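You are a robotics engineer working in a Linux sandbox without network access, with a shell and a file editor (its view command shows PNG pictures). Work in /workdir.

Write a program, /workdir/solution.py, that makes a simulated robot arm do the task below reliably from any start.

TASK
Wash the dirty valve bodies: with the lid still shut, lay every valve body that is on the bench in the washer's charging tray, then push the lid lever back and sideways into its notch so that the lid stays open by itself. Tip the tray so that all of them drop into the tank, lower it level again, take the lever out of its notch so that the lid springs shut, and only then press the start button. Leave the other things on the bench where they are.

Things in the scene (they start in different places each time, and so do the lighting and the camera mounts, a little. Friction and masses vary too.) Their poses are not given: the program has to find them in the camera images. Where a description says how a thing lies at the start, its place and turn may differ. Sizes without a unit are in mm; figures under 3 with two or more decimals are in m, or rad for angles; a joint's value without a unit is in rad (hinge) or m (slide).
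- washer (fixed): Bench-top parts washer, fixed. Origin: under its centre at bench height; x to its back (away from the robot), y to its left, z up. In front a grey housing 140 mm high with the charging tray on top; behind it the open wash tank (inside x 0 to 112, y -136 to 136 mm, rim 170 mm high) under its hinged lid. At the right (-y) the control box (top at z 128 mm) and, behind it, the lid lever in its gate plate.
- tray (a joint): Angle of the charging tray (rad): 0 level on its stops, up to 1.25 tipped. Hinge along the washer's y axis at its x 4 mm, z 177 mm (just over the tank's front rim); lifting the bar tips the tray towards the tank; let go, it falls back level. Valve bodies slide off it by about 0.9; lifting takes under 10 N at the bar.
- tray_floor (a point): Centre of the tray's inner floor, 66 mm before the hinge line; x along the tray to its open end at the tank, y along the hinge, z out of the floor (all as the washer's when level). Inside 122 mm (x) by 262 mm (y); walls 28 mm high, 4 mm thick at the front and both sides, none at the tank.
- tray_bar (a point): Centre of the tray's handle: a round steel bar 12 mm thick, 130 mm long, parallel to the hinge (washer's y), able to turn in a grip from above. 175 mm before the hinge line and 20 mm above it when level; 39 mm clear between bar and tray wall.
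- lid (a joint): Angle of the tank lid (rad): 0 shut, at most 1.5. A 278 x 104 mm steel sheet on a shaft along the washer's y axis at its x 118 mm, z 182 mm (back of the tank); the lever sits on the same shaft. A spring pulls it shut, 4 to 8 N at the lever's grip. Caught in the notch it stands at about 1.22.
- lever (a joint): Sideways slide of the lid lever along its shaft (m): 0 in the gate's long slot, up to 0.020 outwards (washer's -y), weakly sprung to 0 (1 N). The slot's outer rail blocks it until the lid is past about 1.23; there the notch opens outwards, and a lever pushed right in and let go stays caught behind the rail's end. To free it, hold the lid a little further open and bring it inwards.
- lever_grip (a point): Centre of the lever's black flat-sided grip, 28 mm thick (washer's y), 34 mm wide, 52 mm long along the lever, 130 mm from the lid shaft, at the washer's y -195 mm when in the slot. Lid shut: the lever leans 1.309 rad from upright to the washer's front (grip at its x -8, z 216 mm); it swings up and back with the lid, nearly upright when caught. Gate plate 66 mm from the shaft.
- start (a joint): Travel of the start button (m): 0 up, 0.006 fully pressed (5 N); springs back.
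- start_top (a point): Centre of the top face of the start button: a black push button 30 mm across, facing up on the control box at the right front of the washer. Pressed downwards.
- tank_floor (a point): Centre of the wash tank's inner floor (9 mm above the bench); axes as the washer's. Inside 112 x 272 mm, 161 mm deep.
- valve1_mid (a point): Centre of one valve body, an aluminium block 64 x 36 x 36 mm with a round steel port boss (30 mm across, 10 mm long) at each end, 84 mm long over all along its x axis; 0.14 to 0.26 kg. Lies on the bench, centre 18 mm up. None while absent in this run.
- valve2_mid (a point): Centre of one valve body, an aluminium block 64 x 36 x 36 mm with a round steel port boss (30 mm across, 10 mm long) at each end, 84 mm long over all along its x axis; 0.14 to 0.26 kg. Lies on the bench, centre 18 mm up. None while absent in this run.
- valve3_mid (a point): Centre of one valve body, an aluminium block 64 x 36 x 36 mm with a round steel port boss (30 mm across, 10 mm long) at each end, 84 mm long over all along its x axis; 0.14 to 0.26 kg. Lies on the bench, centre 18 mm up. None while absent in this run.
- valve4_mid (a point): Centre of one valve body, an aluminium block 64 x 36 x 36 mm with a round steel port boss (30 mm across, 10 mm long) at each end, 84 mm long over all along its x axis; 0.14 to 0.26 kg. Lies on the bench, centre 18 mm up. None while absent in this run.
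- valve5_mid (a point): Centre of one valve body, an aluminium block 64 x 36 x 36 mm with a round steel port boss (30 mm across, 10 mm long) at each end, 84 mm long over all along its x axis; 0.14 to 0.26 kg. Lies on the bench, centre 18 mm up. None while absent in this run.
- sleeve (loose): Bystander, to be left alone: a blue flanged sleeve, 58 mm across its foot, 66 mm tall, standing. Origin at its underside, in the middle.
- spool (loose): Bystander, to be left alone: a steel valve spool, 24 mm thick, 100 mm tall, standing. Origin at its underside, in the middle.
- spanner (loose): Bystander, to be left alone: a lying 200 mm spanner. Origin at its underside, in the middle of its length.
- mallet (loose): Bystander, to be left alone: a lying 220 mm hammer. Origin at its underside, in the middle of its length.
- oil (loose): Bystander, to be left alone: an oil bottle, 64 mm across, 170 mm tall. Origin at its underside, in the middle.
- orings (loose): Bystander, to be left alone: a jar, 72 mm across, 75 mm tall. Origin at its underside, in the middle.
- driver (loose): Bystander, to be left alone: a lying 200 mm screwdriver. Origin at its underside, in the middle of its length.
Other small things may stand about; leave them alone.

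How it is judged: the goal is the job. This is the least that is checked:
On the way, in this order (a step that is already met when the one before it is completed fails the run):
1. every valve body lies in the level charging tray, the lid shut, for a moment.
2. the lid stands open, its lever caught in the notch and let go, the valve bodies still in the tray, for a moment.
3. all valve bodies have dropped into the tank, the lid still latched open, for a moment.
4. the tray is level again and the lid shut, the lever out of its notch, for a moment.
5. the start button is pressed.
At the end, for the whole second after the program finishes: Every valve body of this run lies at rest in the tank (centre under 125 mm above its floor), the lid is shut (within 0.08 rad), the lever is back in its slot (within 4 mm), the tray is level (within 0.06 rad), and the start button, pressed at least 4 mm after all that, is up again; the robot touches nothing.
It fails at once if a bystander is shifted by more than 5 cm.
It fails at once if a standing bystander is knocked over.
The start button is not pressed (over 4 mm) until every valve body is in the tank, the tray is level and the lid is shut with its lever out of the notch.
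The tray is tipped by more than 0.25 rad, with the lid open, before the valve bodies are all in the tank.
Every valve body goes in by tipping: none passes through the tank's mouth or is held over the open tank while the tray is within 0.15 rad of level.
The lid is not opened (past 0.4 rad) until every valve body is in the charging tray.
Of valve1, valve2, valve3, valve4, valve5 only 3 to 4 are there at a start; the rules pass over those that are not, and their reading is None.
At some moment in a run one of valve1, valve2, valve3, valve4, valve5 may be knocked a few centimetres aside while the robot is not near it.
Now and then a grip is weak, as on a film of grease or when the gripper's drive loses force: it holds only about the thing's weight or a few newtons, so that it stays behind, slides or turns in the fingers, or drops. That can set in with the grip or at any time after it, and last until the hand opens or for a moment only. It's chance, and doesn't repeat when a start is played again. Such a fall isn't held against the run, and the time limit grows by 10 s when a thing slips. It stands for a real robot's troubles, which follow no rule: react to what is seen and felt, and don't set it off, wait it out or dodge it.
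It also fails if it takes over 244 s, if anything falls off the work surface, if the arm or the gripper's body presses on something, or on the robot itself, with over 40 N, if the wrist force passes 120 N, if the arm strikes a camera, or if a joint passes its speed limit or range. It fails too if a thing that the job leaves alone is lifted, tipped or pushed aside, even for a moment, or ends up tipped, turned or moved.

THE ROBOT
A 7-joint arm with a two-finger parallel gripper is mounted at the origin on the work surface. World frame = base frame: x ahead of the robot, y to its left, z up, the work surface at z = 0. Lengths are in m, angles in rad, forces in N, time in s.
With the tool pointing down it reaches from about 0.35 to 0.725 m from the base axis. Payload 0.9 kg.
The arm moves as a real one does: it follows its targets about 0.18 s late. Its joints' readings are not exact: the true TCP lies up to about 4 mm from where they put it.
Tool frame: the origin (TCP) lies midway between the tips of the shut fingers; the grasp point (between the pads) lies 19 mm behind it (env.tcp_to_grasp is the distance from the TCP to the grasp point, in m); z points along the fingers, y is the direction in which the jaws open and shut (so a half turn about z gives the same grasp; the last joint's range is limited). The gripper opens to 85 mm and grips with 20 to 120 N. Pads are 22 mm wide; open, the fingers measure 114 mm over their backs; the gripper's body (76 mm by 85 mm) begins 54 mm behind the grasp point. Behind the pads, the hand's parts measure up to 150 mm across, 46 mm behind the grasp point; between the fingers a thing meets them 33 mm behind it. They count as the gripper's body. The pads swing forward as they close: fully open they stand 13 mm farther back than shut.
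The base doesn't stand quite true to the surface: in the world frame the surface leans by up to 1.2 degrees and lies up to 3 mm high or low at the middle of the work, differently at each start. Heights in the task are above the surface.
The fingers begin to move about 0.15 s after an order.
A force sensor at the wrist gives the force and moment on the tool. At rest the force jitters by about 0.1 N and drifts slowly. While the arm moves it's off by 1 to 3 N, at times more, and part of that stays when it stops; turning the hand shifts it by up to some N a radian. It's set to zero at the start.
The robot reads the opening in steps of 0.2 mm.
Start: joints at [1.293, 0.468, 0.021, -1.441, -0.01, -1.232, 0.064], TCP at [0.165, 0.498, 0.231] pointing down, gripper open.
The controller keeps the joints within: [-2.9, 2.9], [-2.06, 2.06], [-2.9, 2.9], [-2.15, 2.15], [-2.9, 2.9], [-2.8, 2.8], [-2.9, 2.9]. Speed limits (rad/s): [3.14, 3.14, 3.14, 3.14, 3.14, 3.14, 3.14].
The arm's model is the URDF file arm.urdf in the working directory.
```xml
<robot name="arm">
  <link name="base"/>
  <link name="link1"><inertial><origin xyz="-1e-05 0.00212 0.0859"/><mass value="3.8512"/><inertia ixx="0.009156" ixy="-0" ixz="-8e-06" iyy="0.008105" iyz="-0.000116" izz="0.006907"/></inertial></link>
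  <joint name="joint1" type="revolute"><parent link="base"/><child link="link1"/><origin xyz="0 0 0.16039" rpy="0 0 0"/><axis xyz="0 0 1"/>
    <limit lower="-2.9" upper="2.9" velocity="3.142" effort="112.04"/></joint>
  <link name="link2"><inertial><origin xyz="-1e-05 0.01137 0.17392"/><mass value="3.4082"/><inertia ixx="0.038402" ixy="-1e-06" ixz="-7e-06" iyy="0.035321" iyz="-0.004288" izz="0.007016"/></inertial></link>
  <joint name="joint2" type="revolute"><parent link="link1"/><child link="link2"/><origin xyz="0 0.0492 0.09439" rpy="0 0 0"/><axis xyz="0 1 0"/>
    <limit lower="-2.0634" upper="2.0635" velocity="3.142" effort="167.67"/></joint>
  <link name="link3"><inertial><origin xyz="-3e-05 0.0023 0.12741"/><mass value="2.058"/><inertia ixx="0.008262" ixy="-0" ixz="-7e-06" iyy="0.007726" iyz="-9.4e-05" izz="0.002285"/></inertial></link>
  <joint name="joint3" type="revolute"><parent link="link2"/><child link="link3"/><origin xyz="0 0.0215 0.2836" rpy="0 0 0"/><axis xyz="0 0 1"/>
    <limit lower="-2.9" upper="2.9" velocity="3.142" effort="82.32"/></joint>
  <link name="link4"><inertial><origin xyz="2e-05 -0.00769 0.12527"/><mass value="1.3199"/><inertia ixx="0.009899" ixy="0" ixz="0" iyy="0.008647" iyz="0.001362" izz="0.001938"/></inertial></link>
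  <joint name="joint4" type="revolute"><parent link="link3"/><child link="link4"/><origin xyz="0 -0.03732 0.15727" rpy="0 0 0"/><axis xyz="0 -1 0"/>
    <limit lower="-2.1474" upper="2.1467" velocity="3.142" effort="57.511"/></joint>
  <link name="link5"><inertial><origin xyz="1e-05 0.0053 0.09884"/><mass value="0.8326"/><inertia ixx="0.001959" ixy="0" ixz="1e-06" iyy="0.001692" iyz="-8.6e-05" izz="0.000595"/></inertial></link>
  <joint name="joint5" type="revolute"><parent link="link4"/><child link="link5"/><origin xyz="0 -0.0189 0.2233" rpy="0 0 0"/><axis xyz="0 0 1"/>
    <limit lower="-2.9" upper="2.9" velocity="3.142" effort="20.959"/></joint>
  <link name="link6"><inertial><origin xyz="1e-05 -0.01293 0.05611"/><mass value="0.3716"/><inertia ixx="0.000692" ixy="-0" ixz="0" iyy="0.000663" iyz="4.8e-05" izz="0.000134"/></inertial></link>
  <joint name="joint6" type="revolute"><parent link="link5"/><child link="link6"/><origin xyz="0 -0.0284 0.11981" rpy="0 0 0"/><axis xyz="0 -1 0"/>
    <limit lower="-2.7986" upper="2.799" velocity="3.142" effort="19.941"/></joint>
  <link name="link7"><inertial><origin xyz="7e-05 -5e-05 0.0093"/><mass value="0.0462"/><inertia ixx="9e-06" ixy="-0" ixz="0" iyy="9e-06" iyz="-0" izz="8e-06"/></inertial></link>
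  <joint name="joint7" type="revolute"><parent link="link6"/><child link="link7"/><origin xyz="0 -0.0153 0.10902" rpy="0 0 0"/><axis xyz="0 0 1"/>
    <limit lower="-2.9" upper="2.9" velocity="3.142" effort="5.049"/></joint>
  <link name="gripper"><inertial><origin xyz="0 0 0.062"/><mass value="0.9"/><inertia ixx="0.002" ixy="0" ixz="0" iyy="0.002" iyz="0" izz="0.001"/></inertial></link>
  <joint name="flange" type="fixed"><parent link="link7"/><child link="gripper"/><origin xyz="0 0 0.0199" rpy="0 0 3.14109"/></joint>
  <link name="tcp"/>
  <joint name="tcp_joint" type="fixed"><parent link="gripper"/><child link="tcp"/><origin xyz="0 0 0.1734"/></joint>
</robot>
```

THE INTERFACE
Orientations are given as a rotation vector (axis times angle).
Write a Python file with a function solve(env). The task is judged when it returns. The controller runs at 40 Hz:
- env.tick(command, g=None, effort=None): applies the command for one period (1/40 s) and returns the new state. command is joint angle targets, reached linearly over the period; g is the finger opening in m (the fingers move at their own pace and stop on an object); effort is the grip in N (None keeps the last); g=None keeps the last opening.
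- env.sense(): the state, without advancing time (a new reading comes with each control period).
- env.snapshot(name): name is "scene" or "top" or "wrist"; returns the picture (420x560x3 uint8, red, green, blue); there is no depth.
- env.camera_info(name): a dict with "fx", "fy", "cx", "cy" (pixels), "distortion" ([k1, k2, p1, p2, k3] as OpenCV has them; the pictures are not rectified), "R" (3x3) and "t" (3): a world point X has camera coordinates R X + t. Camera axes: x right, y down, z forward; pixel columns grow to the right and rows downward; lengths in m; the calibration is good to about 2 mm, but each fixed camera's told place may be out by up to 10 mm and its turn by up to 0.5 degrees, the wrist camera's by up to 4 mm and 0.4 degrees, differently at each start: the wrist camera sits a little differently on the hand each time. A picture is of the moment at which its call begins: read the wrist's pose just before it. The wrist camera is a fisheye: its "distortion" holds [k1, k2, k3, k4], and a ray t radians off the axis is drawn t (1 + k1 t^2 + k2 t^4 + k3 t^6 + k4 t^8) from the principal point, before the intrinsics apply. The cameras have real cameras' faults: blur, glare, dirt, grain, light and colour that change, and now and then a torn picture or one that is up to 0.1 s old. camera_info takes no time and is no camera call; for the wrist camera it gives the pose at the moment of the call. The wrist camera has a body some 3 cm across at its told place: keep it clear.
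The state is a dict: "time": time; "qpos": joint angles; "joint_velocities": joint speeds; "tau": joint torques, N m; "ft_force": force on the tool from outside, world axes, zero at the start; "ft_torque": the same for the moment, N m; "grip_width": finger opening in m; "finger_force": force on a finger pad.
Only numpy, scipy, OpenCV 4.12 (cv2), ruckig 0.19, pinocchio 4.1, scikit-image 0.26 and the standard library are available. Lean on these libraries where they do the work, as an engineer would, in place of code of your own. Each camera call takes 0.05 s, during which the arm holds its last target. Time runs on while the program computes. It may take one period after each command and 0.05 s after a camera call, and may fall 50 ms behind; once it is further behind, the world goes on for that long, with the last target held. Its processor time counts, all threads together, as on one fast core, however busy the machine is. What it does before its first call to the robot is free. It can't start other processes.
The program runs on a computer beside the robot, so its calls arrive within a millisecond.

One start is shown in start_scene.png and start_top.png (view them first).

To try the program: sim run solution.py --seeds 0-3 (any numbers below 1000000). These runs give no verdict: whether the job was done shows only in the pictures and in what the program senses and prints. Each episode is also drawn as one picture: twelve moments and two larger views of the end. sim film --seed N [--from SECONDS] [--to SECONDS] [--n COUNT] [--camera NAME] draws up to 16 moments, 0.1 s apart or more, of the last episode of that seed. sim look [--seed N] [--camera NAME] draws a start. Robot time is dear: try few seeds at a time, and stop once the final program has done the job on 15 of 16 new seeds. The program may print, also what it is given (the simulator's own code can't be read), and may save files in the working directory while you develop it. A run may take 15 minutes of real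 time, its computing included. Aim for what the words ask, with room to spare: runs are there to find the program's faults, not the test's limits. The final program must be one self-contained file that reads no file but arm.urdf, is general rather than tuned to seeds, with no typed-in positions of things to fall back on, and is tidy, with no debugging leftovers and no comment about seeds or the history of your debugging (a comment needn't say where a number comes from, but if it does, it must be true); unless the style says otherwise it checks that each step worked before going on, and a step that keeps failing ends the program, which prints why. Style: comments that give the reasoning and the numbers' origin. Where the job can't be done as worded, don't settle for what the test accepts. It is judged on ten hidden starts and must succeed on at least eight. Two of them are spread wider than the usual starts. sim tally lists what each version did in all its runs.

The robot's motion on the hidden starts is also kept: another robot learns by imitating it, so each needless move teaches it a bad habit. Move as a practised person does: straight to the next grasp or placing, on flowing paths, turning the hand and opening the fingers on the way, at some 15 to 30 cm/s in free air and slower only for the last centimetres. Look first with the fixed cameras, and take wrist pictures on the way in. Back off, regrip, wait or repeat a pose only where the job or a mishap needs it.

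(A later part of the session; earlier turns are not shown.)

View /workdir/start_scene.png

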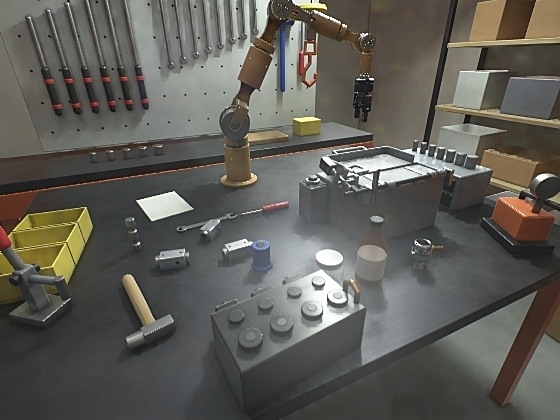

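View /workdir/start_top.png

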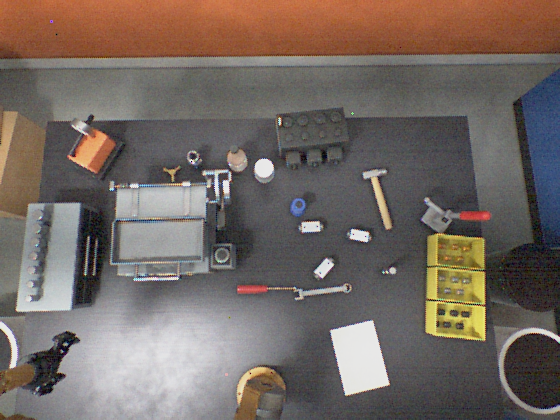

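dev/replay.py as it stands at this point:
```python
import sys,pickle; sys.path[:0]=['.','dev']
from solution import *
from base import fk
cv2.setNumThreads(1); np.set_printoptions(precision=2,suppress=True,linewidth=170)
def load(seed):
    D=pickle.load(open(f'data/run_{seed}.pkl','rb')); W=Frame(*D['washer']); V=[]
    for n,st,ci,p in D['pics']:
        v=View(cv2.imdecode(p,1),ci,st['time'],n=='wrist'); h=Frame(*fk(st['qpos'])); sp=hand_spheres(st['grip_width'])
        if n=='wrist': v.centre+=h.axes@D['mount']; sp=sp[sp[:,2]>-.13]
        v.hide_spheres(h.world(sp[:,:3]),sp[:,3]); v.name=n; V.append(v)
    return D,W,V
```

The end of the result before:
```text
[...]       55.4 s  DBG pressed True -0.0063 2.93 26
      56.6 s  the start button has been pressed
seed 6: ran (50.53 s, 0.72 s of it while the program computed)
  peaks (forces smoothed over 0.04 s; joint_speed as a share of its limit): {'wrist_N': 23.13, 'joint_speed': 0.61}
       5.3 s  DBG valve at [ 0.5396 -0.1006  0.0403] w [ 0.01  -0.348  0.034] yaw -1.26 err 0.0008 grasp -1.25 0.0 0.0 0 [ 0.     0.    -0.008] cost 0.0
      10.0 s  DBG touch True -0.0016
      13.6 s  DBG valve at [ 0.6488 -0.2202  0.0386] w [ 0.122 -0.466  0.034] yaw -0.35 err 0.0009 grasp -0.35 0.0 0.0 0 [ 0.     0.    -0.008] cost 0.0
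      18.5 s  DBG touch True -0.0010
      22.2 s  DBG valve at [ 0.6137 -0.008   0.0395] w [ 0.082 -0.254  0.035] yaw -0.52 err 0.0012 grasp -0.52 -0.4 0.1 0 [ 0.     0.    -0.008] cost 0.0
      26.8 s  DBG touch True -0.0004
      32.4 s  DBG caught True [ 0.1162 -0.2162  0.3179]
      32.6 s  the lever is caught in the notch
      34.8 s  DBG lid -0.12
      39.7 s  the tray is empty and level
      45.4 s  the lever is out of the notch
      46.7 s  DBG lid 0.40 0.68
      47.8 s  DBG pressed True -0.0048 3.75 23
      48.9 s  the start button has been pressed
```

```bash
cd /workdir; cat > dev/sheet.py <<'E'
from replay import *
rows=[]
for seed in sys.argv[1:]:
    D,W,V=load(seed); T=[v for v in V if v.name=='top']
    def crop(v,w=300,h=300):
        g=W.world(grid((-.2,.2),(-.27,.17),.19,.4/300))[:h]; im=sample(v.colour,v.project(g))[...,::-1]; return np.ascontiguousarray(im.transpose(1,0,2)[::-1,::-1])
    def wr(v): return cv2.resize(v.colour[20:300,130:430,::-1],(320,300))
    bar=[v for v in V if v.fisheye and v.time>25 and np.linalg.norm(W.local(v.centre)[:2]-[-.09,.0])<.09 and abs(v.axes[0]@W.axes[:,0])>.7]
    L=[x[2] for x in D['log']]; tb=[s['time'] for s in L if .009<s['grip_width']<.013 and s['finger_force']>10]
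    full=min((v for v in V if v.fisheye),key=lambda v:abs(v.time-(tb[0]-1.3))) if tb else V[0]
    tank=min(T,key=lambda v:abs(v.time-tb[-1])) if tb else T[-1]
    a,b=[cv2.resize(np.median([v.colour for v in vs],0)[125:320,200:440].mean(2),(370,300),interpolation=cv2.INTER_CUBIC) for vs in (T[:3],T[-3:])]
    n=lambda x:(x-x.mean())/x.std()*45+120
    ov=np.dstack([n(a),n(a),n(b)]).clip(0,255).astype(np.uint8); cv2.putText(ov,seed,(5,25),0,.9,(0,255,255),2)
    sc=[v for v in V if v.name=='scene'][-1]; u=sc.project(W.world([0,-.05,.15])).astype(int)
    rows.append(np.hstack([ov,wr(full),crop(tank),cv2.resize(sc.colour[u[1]-70:u[1]+60,u[0]-90:u[0]+90,::-1],(415,300),interpolation=cv2.INTER_CUBIC)]))
cv2.imwrite('pics/sheet.png',np.vstack(rows))
E
python dev/sheet.py 0 1 2 5 6; python dev/plot.py 0 20 27 pics/b.png
cat > dev/t12.py <<'E'
from replay import *
for seed in sys.argv[1:]:
    D,W,V=load(seed); B=Bench(W); O=Obstacles(W,False); P=[]
    for v in V:
        if v.time>38: break
        c=v.clear_of(O); sc,y=valve_scores(v,B.cells); sc=sc*sample(c,v.project(B.cells))*B.allowed
        P+=[(*B.cells[a][:2]*1e3,sc[a]*100,v.time,v.name) for a in peaks(sc,13,.72)]
    cl=[]
    for p in sorted(P,key=lambda p:-p[2]):
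        for c in cl:
            if np.hypot(c[0][0]-p[0],c[0][1]-p[1])<40: c.append(p); break
        else: cl.append([p])
    print(seed)
    for c in cl: print('  ',round(c[0][0]),round(c[0][1]),len(c),'med',round(np.median([p[2] for p in c])),[f'{p[4][0]}{p[2]:.0f}' for p in c[:7]])
E
python dev/t12.py 0 1 2 4 5 6 11
```

View /workdir/pics/sheet.png

View /workdir/pics/b.png

```text
0
   544 -177 17 med 83 ['s91', 's91', 's91', 't88', 't88', 't87', 'w84']
   616 -96 49 med 89 ['w90', 's90', 'w90', 's90', 'w90', 'w90', 'w90']
   373 -231 21 med 85 ['t89', 'w89', 't89', 't89', 't88', 'w87', 'w86']
   442 15 41 med 83 ['s88', 'w88', 't87', 's87', 's87', 's87', 'w87']
   754 96 2 med 77 ['w79', 'w75']
   358 -582 1 med 74 ['t74']
   466 69 1 med 73 ['t73']
   592 -402 1 med 72 ['w72']
1
   388 -249 47 med 82 ['t90', 't90', 't90', 't90', 'w89', 't89', 't89']
   556 -186 16 med 86 ['t90', 't90', 't89', 's87', 's87', 'w87', 's87']
   511 -303 27 med 84 ['t89', 't89', 't89', 't88', 's88', 's87', 'w87']
   388 -465 30 med 78 ['t86', 't86', 't86', 't86', 't85', 's81', 's81']
   262 312 1 med 80 ['t80']
   424 -267 2 med 77 ['s77', 's76']
   733 90 11 med 73 ['w76', 'w75', 'w74', 'w74', 'w73', 'w73', 'w73']
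   760 -9 4 med 74 ['s75', 's74', 's73', 's73']
   604 -378 1 med 72 ['w72']
2
   700 -129 23 med 86 ['s92', 's92', 's92', 's91', 'w89', 'w88', 'w88']
   658 -276 16 med 85 ['w89', 'w88', 's87', 's87', 's87', 'w87', 't86']
   562 -48 43 med 84 ['w87', 'w86', 'w86', 'w85', 'w85', 'w85', 'w85']
   508 -384 31 med 84 ['s86', 's86', 's86', 's86', 's86', 'w85', 't85']
   736 -51 1 med 76 ['w76']
   478 -603 3 med 74 ['w74', 't74', 'w74']
   556 -321 1 med 74 ['w74']
   502 9 1 med 74 ['w74']
4
   634 -219 61 med 86 ['w92', 'w91', 'w90', 'w90', 'w90', 'w90', 'w90']
   364 -300 18 med 82 ['t90', 't89', 't89', 't87', 'w84', 'w84', 'w84']
   520 -126 9 med 86 ['t89', 't88', 't88', 'w87', 's86', 's85', 's85']
   538 -423 53 med 86 ['w88', 'w88', 't88', 't88', 'w88', 't88', 'w88']
   637 -438 6 med 87 ['w88', 'w88', 'w88', 'w87', 'w76', 'w72']
   775 -18 2 med 80 ['w84', 'w77']
   325 -147 1 med 74 ['w74']
5
   412 -213 53 med 86 ['w91', 'w91', 'w90', 'w89', 'w88', 'w88', 'w88']
   547 -168 37 med 88 ['w91', 'w90', 'w90', 'w90', 'w90', 'w90', 'w90']
   616 -318 43 med 85 ['s90', 'w90', 's89', 'w89', 's88', 'w88', 'w88']
   505 -402 18 med 85 ['s90', 's89', 's88', 'w88', 'w87', 'w87', 'w86']
   763 -21 1 med 86 ['w86']
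   373 192 1 med 78 ['t78']
   550 -441 4 med 73 ['w75', 'w74', 'w73', 'w72']
   613 -423 1 med 74 ['w74']
   400 -21 2 med 73 ['s74', 's73']
   262 -354 1 med 74 ['w74']
   511 -63 1 med 74 ['w74']
6
   619 -6 31 med 87 ['s90', 'w90', 's90', 's89', 's89', 's89', 'w88']
   643 -216 27 med 87 ['w90', 'w89', 'w89', 'w89', 'w89', 'w89', 'w89']
   535 -93 19 med 84 ['w88', 'w88', 'w87', 'w86', 'w86', 'w85', 'w85']
   772 -18 9 med 78 ['w84', 'w84', 'w82', 'w82', 'w78', 'w76', 'w75']
   640 -366 2 med 75 ['w76', 'w74']
   403 21 1 med 76 ['w76']
   592 -399 3 med 74 ['w76', 'w74', 'w73']
   295 138 1 med 74 ['t74']
   469 -603 3 med 73 ['t73', 't73', 't73']
11
   601 21 11 med 86 ['w89', 'w87', 'w87', 'w86', 'w86', 'w86', 'w85']
   556 6 24 med 85 ['w88', 'w88', 'w88', 'w88', 'w87', 'w87', 'w87']
   571 -423 30 med 82 ['w86', 's86', 's86', 's86', 'w86', 'w86', 's86']
   613 -336 20 med 82 ['s85', 's85', 's85', 'w85', 'w84', 'w84', 'w83']
   373 -243 30 med 82 ['w85', 'w85', 'w84', 'w84', 'w84', 'w84', 'w83']
   757 -33 1 med 80 ['w80']
   592 -381 2 med 74 ['w75', 'w73']
   583 -306 3 med 73 ['w73', 'w73', 'w72']
```

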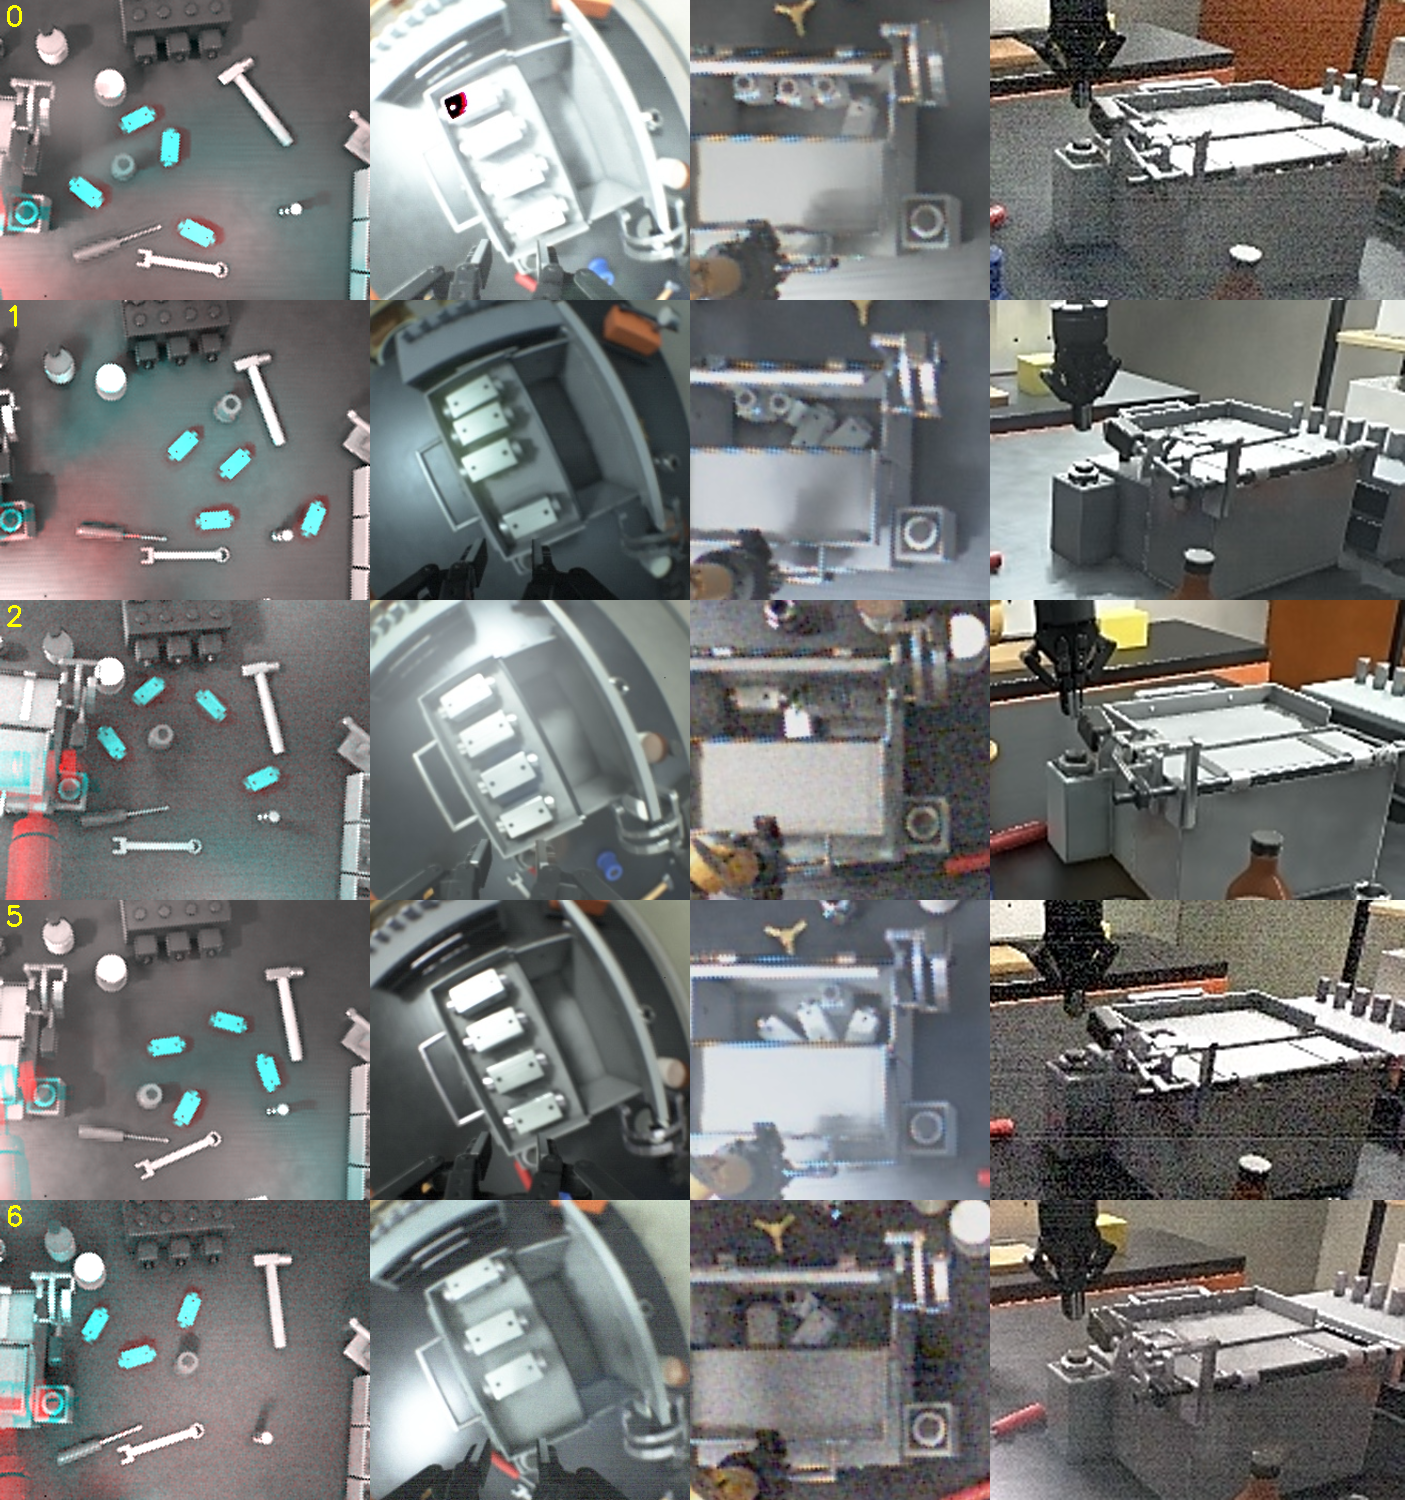

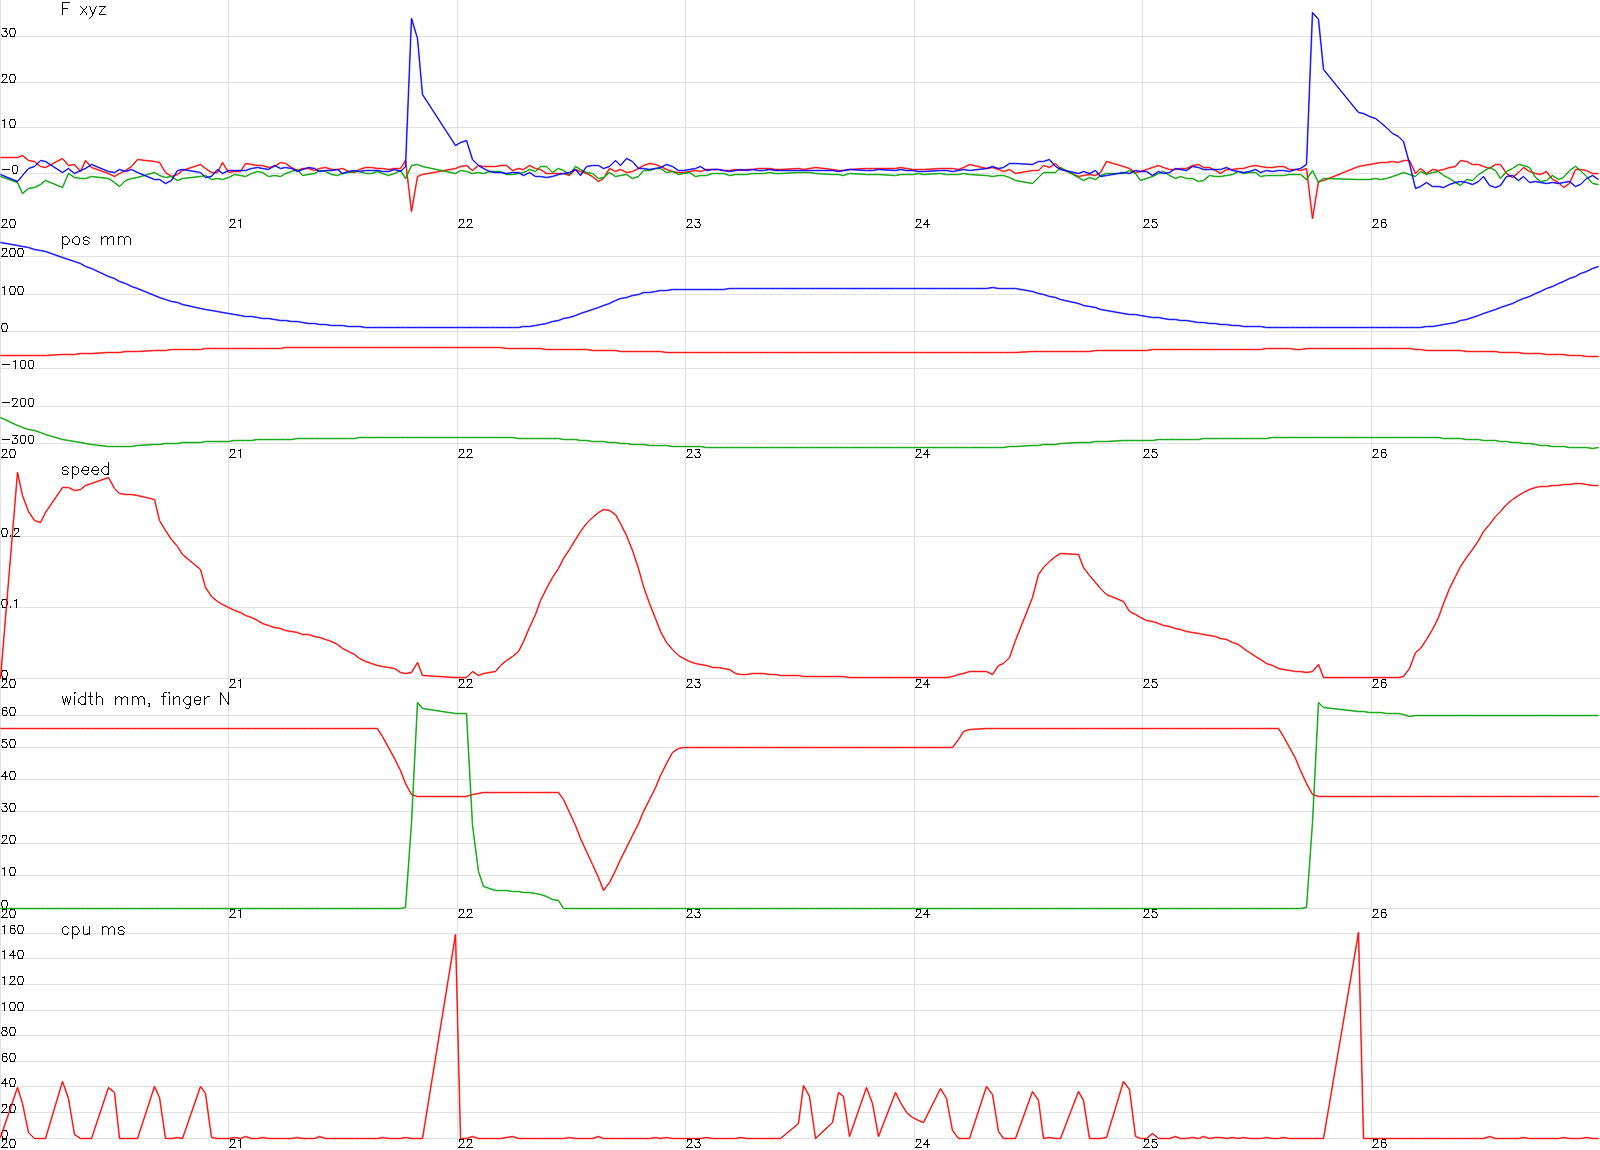

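```bash
cd /workdir; cat > dev/t13.py <<'E'
from replay import *
for seed in sys.argv[1:]:
    D,W,V=load(seed); L=[x[2] for x in D['log']]
    tl=np.array([s['time'] for s in L if .026<s['grip_width']<.029 and s['finger_force']>20]); k=np.argmax(np.diff(tl)); t0,t1,t2=tl[k],tl[k+1],tl[-1]
    for name,a,b in(('shut0',tl[0]-2.5,tl[0]),('open',t0,t1),('shut',t2,99)):
        out=[]
        for v in V:
            if not a<v.time<b or v.name=='scene': continue
            e,tr=lid_evidence(v,W)
            def br(x,y,z):
                p=v.project(W.world(grid(x,y,z,.006))); ok=sample(v.clear,p)>0; g=sample(v.grey,p)[ok]; return np.median(g) if ok.mean()>.5 else np.nan
            out.append(f'{v.name[0]}{e:+.2f}/{tr:.2f}/{br((.025,.07),(-.1,.1),.176)/br((-.1,-.03),(-.1,.1),.179):.2f}')
        print(seed,name,*out[-11:])
    T=tray_tracker(W)
    for v in V:
        if v.fisheye and t0+.8<v.time<t0+2.2: T.look_for_valves(v,v.clear)
    print('   tray',[(np.round(W.local(x.top)*1e3).tolist(),round(x.yaw-W.yaw,2),x.belief) for x in sorted(T.tracks,key=lambda x:-W.local(x.top)[1])])
E
python dev/t13.py 0 1 2 4 5 6 11 | sed 's/np.float64//g'
```

```text
0 shut0 w+0.37/0.30/1.04 w+0.33/0.30/1.02 w+0.37/0.32/1.06 w+0.33/0.60/1.10 w+0.44/0.59/1.04 w+0.33/0.58/1.00
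0 open w-0.06/0.00/nan w-0.11/0.37/0.93 w-0.02/0.38/0.91 w-0.04/0.44/0.70 w-0.06/0.49/0.65 w+0.16/0.53/0.80 w+0.22/0.61/0.77 w+0.04/0.58/0.78 t-0.02/0.42/0.63 w+0.18/0.49/0.79 t+0.08/0.37/0.51
0 shut w+0.29/0.45/1.00 w+0.26/0.46/1.00 w+0.31/0.46/1.00 w+0.28/0.54/1.00 w+0.37/0.54/0.99 w-0.01/0.40/0.99 w+0.33/0.41/0.99 t+0.38/0.44/0.93 t+0.38/0.45/0.94 t+0.38/0.45/0.94 t+0.38/0.46/0.94
   tray [([-89.0, 90.0, 215.0], (0.01), 2), ([-67.0, 30.0, 215.0], (0.01), 2), ([-67.0, -25.0, 214.0], (0.02), 2), ([-50.0, -86.0, 215.0], (0.02), 1)]
1 shut0 w+0.28/0.48/0.83 w+0.23/0.47/0.83 w+0.30/0.49/0.78 w+0.28/0.55/0.82 w+0.15/0.53/0.99
1 open w-0.21/0.00/nan w-0.16/0.50/0.45 w-0.17/0.56/0.35 w-0.02/0.52/0.27 w-0.09/0.54/0.28 w-0.09/0.58/0.35 w+0.02/0.60/0.58 w+0.04/0.60/0.72 t-0.18/0.54/0.57 w+0.08/0.50/0.76 t-0.06/0.57/0.57
1 shut w+0.25/0.57/0.95 w+0.21/0.57/0.95 w+0.23/0.53/0.95 w+0.20/0.54/0.95 w+0.20/0.56/0.95 w+0.24/0.60/0.94 w+0.32/0.62/0.93 t-0.03/0.37/0.98 t-0.09/0.37/0.98 t-0.07/0.33/0.99 t-0.09/0.37/0.98
   tray [([-65.0, 87.0, 216.0], (-0.03), 5), ([-76.0, 48.0, 213.0], (-0.05), 5), ([-82.0, 1.0, 212.0], (-0.05), 5), ([-53.0, -43.0, 214.0], (-0.06), 2), ([-68.0, -88.0, 214.0], (-0.04), 5)]
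2 shut0 w+0.39/0.46/1.60 w+0.42/0.47/1.63 w+0.25/0.50/1.70 w+0.40/0.66/1.28 w+0.44/0.66/1.16 w+0.35/0.57/0.94
2 open w-0.19/0.00/nan w-0.08/0.60/1.09 w-0.19/0.62/1.01 w-0.26/0.69/0.64 w-0.23/0.68/0.61 w-0.17/0.64/0.56 w-0.13/0.56/0.55 w-0.35/0.52/0.53 t-0.11/0.52/0.47 w-0.15/0.37/0.43 t-0.07/0.41/0.49
2 shut w+0.21/0.68/1.06 w+0.38/0.68/1.14 w+0.35/0.63/1.07 w+0.46/0.61/1.08 w+0.43/0.61/1.06 w+0.29/0.63/1.07 w+0.43/0.58/1.10 t+0.16/0.46/0.99 t+0.16/0.45/1.00 t+0.13/0.45/1.00 t+0.18/0.47/0.98
   tray [([-62.0, 89.0, 215.0], (0.02), 5), ([-59.0, 30.0, 215.0], (-0.0), 5), ([-62.0, -29.0, 215.0], (0.02), 5), ([-71.0, -89.0, 213.0], (0.03), 5)]
4 shut0 w+0.37/0.42/0.85 w+0.36/0.42/0.85 w+0.34/0.64/0.80 w+0.35/0.70/0.89 w+0.49/0.69/1.00
4 open w-0.04/0.00/nan w-0.12/0.69/nan w-0.08/0.67/0.50 w-0.05/0.70/0.42 w+0.07/0.68/0.40 w-0.03/0.60/0.36 w+0.10/0.63/0.40 w-0.11/0.61/0.70 t-0.08/0.56/0.38 w-0.07/0.46/1.06 t-0.07/0.59/0.41
4 shut w+0.43/0.64/0.99 w+0.44/0.65/1.00 w+0.40/0.66/1.02 w+0.38/0.71/0.98 w+0.44/0.62/0.97 w+0.29/0.66/0.93 w+0.37/0.60/0.91 t+0.15/0.60/1.01
   tray [([-61.0, 86.0, 216.0], (0.03), 5), ([-58.0, 29.0, 215.0], (0.04), 5), ([-63.0, -30.0, 215.0], (0.01), 5), ([-62.0, -89.0, 214.0], (0.02), 5)]
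5 shut0 w+0.49/0.51/1.25 w+0.49/0.51/1.27 w+0.44/0.54/1.12 w+0.38/0.61/0.69 w+0.55/0.65/0.76 w+0.44/0.60/0.74
5 open w+0.05/0.00/nan w-0.15/0.61/0.56 w-0.26/0.66/0.31 w-0.15/0.68/0.27 w-0.25/0.67/0.36 w+0.01/0.66/0.52 w+0.19/0.63/0.57 w+0.08/0.58/0.63 t+0.01/0.46/0.70 w-0.07/0.45/0.56 t+0.00/0.43/0.63
5 shut w+0.42/0.57/0.89 w+0.44/0.57/0.90 w+0.42/0.65/0.90 w+0.40/0.67/0.90 w+0.45/0.65/0.88 w+0.38/0.69/0.88 w+0.47/0.58/0.88 t+0.33/0.51/0.96 t+0.35/0.48/0.97 t+0.33/0.49/0.97 t+0.33/0.50/0.96
   tray [([-64.0, 86.0, 216.0], (0.01), 5), ([-66.0, 29.0, 215.0], (0.0), 5), ([-66.0, -29.0, 215.0], (-0.01), 5), ([-66.0, -89.0, 214.0], (0.0), 5)]
6 shut0 w+0.18/0.48/0.79 w+0.13/0.49/0.81 w+0.17/0.42/0.71 w+0.36/0.53/0.74 w+0.29/0.51/0.95 w+0.44/0.60/1.15 w+0.38/0.58/1.18
6 open w-0.21/0.00/nan w-0.19/0.58/0.65 w-0.07/0.52/0.66 w-0.03/0.58/0.49 w-0.31/0.55/0.47 w-0.08/0.55/0.49 w-0.07/0.58/0.48 w-0.06/0.43/0.61 t+0.14/0.52/0.53 w-0.18/0.47/0.77 t+0.14/0.56/0.56
6 shut w+0.42/0.67/0.91 w+0.43/0.68/0.99 w+0.38/0.68/0.90 w+0.45/0.68/1.03 w+0.34/0.65/0.96 w+0.42/0.66/0.96 w+0.49/0.57/0.97 t+0.25/0.57/0.94 t+0.30/0.56/0.95 t+0.32/0.57/0.96 t+0.33/0.58/0.95
   tray [([-63.0, 108.0, 216.0], (0.0), 5), ([-65.0, 28.0, 216.0], (-0.0), 5), ([-67.0, -30.0, 214.0], (0.03), 5)]
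11 shut0 t+0.25/0.58/0.98 w+0.35/0.62/1.06 w+0.35/0.61/1.03 w+0.38/0.64/1.01 w+0.28/0.68/0.79
11 open w+0.00/0.47/0.78 t-0.09/0.58/0.68 w+0.11/0.46/0.78 w+0.09/0.46/0.79 w+0.01/0.50/0.74 w-0.08/0.64/0.69 w-0.10/0.66/0.50 w-0.11/0.63/0.45 w-0.06/0.69/0.40 w-0.01/0.54/0.39 w-0.06/0.52/nan
11 shut w+0.38/0.62/0.81 w+0.39/0.62/0.81 w+0.37/0.63/0.83 w+0.38/0.59/0.79 w+0.48/0.60/0.81
   tray [([-69.0, 85.0, 214.0], (0.04), 5), ([-64.0, 28.0, 215.0], (0.02), 4), ([-66.0, -30.0, 214.0], (0.03), 4), ([-58.0, -92.0, 214.0], (0.02), 3)]
```

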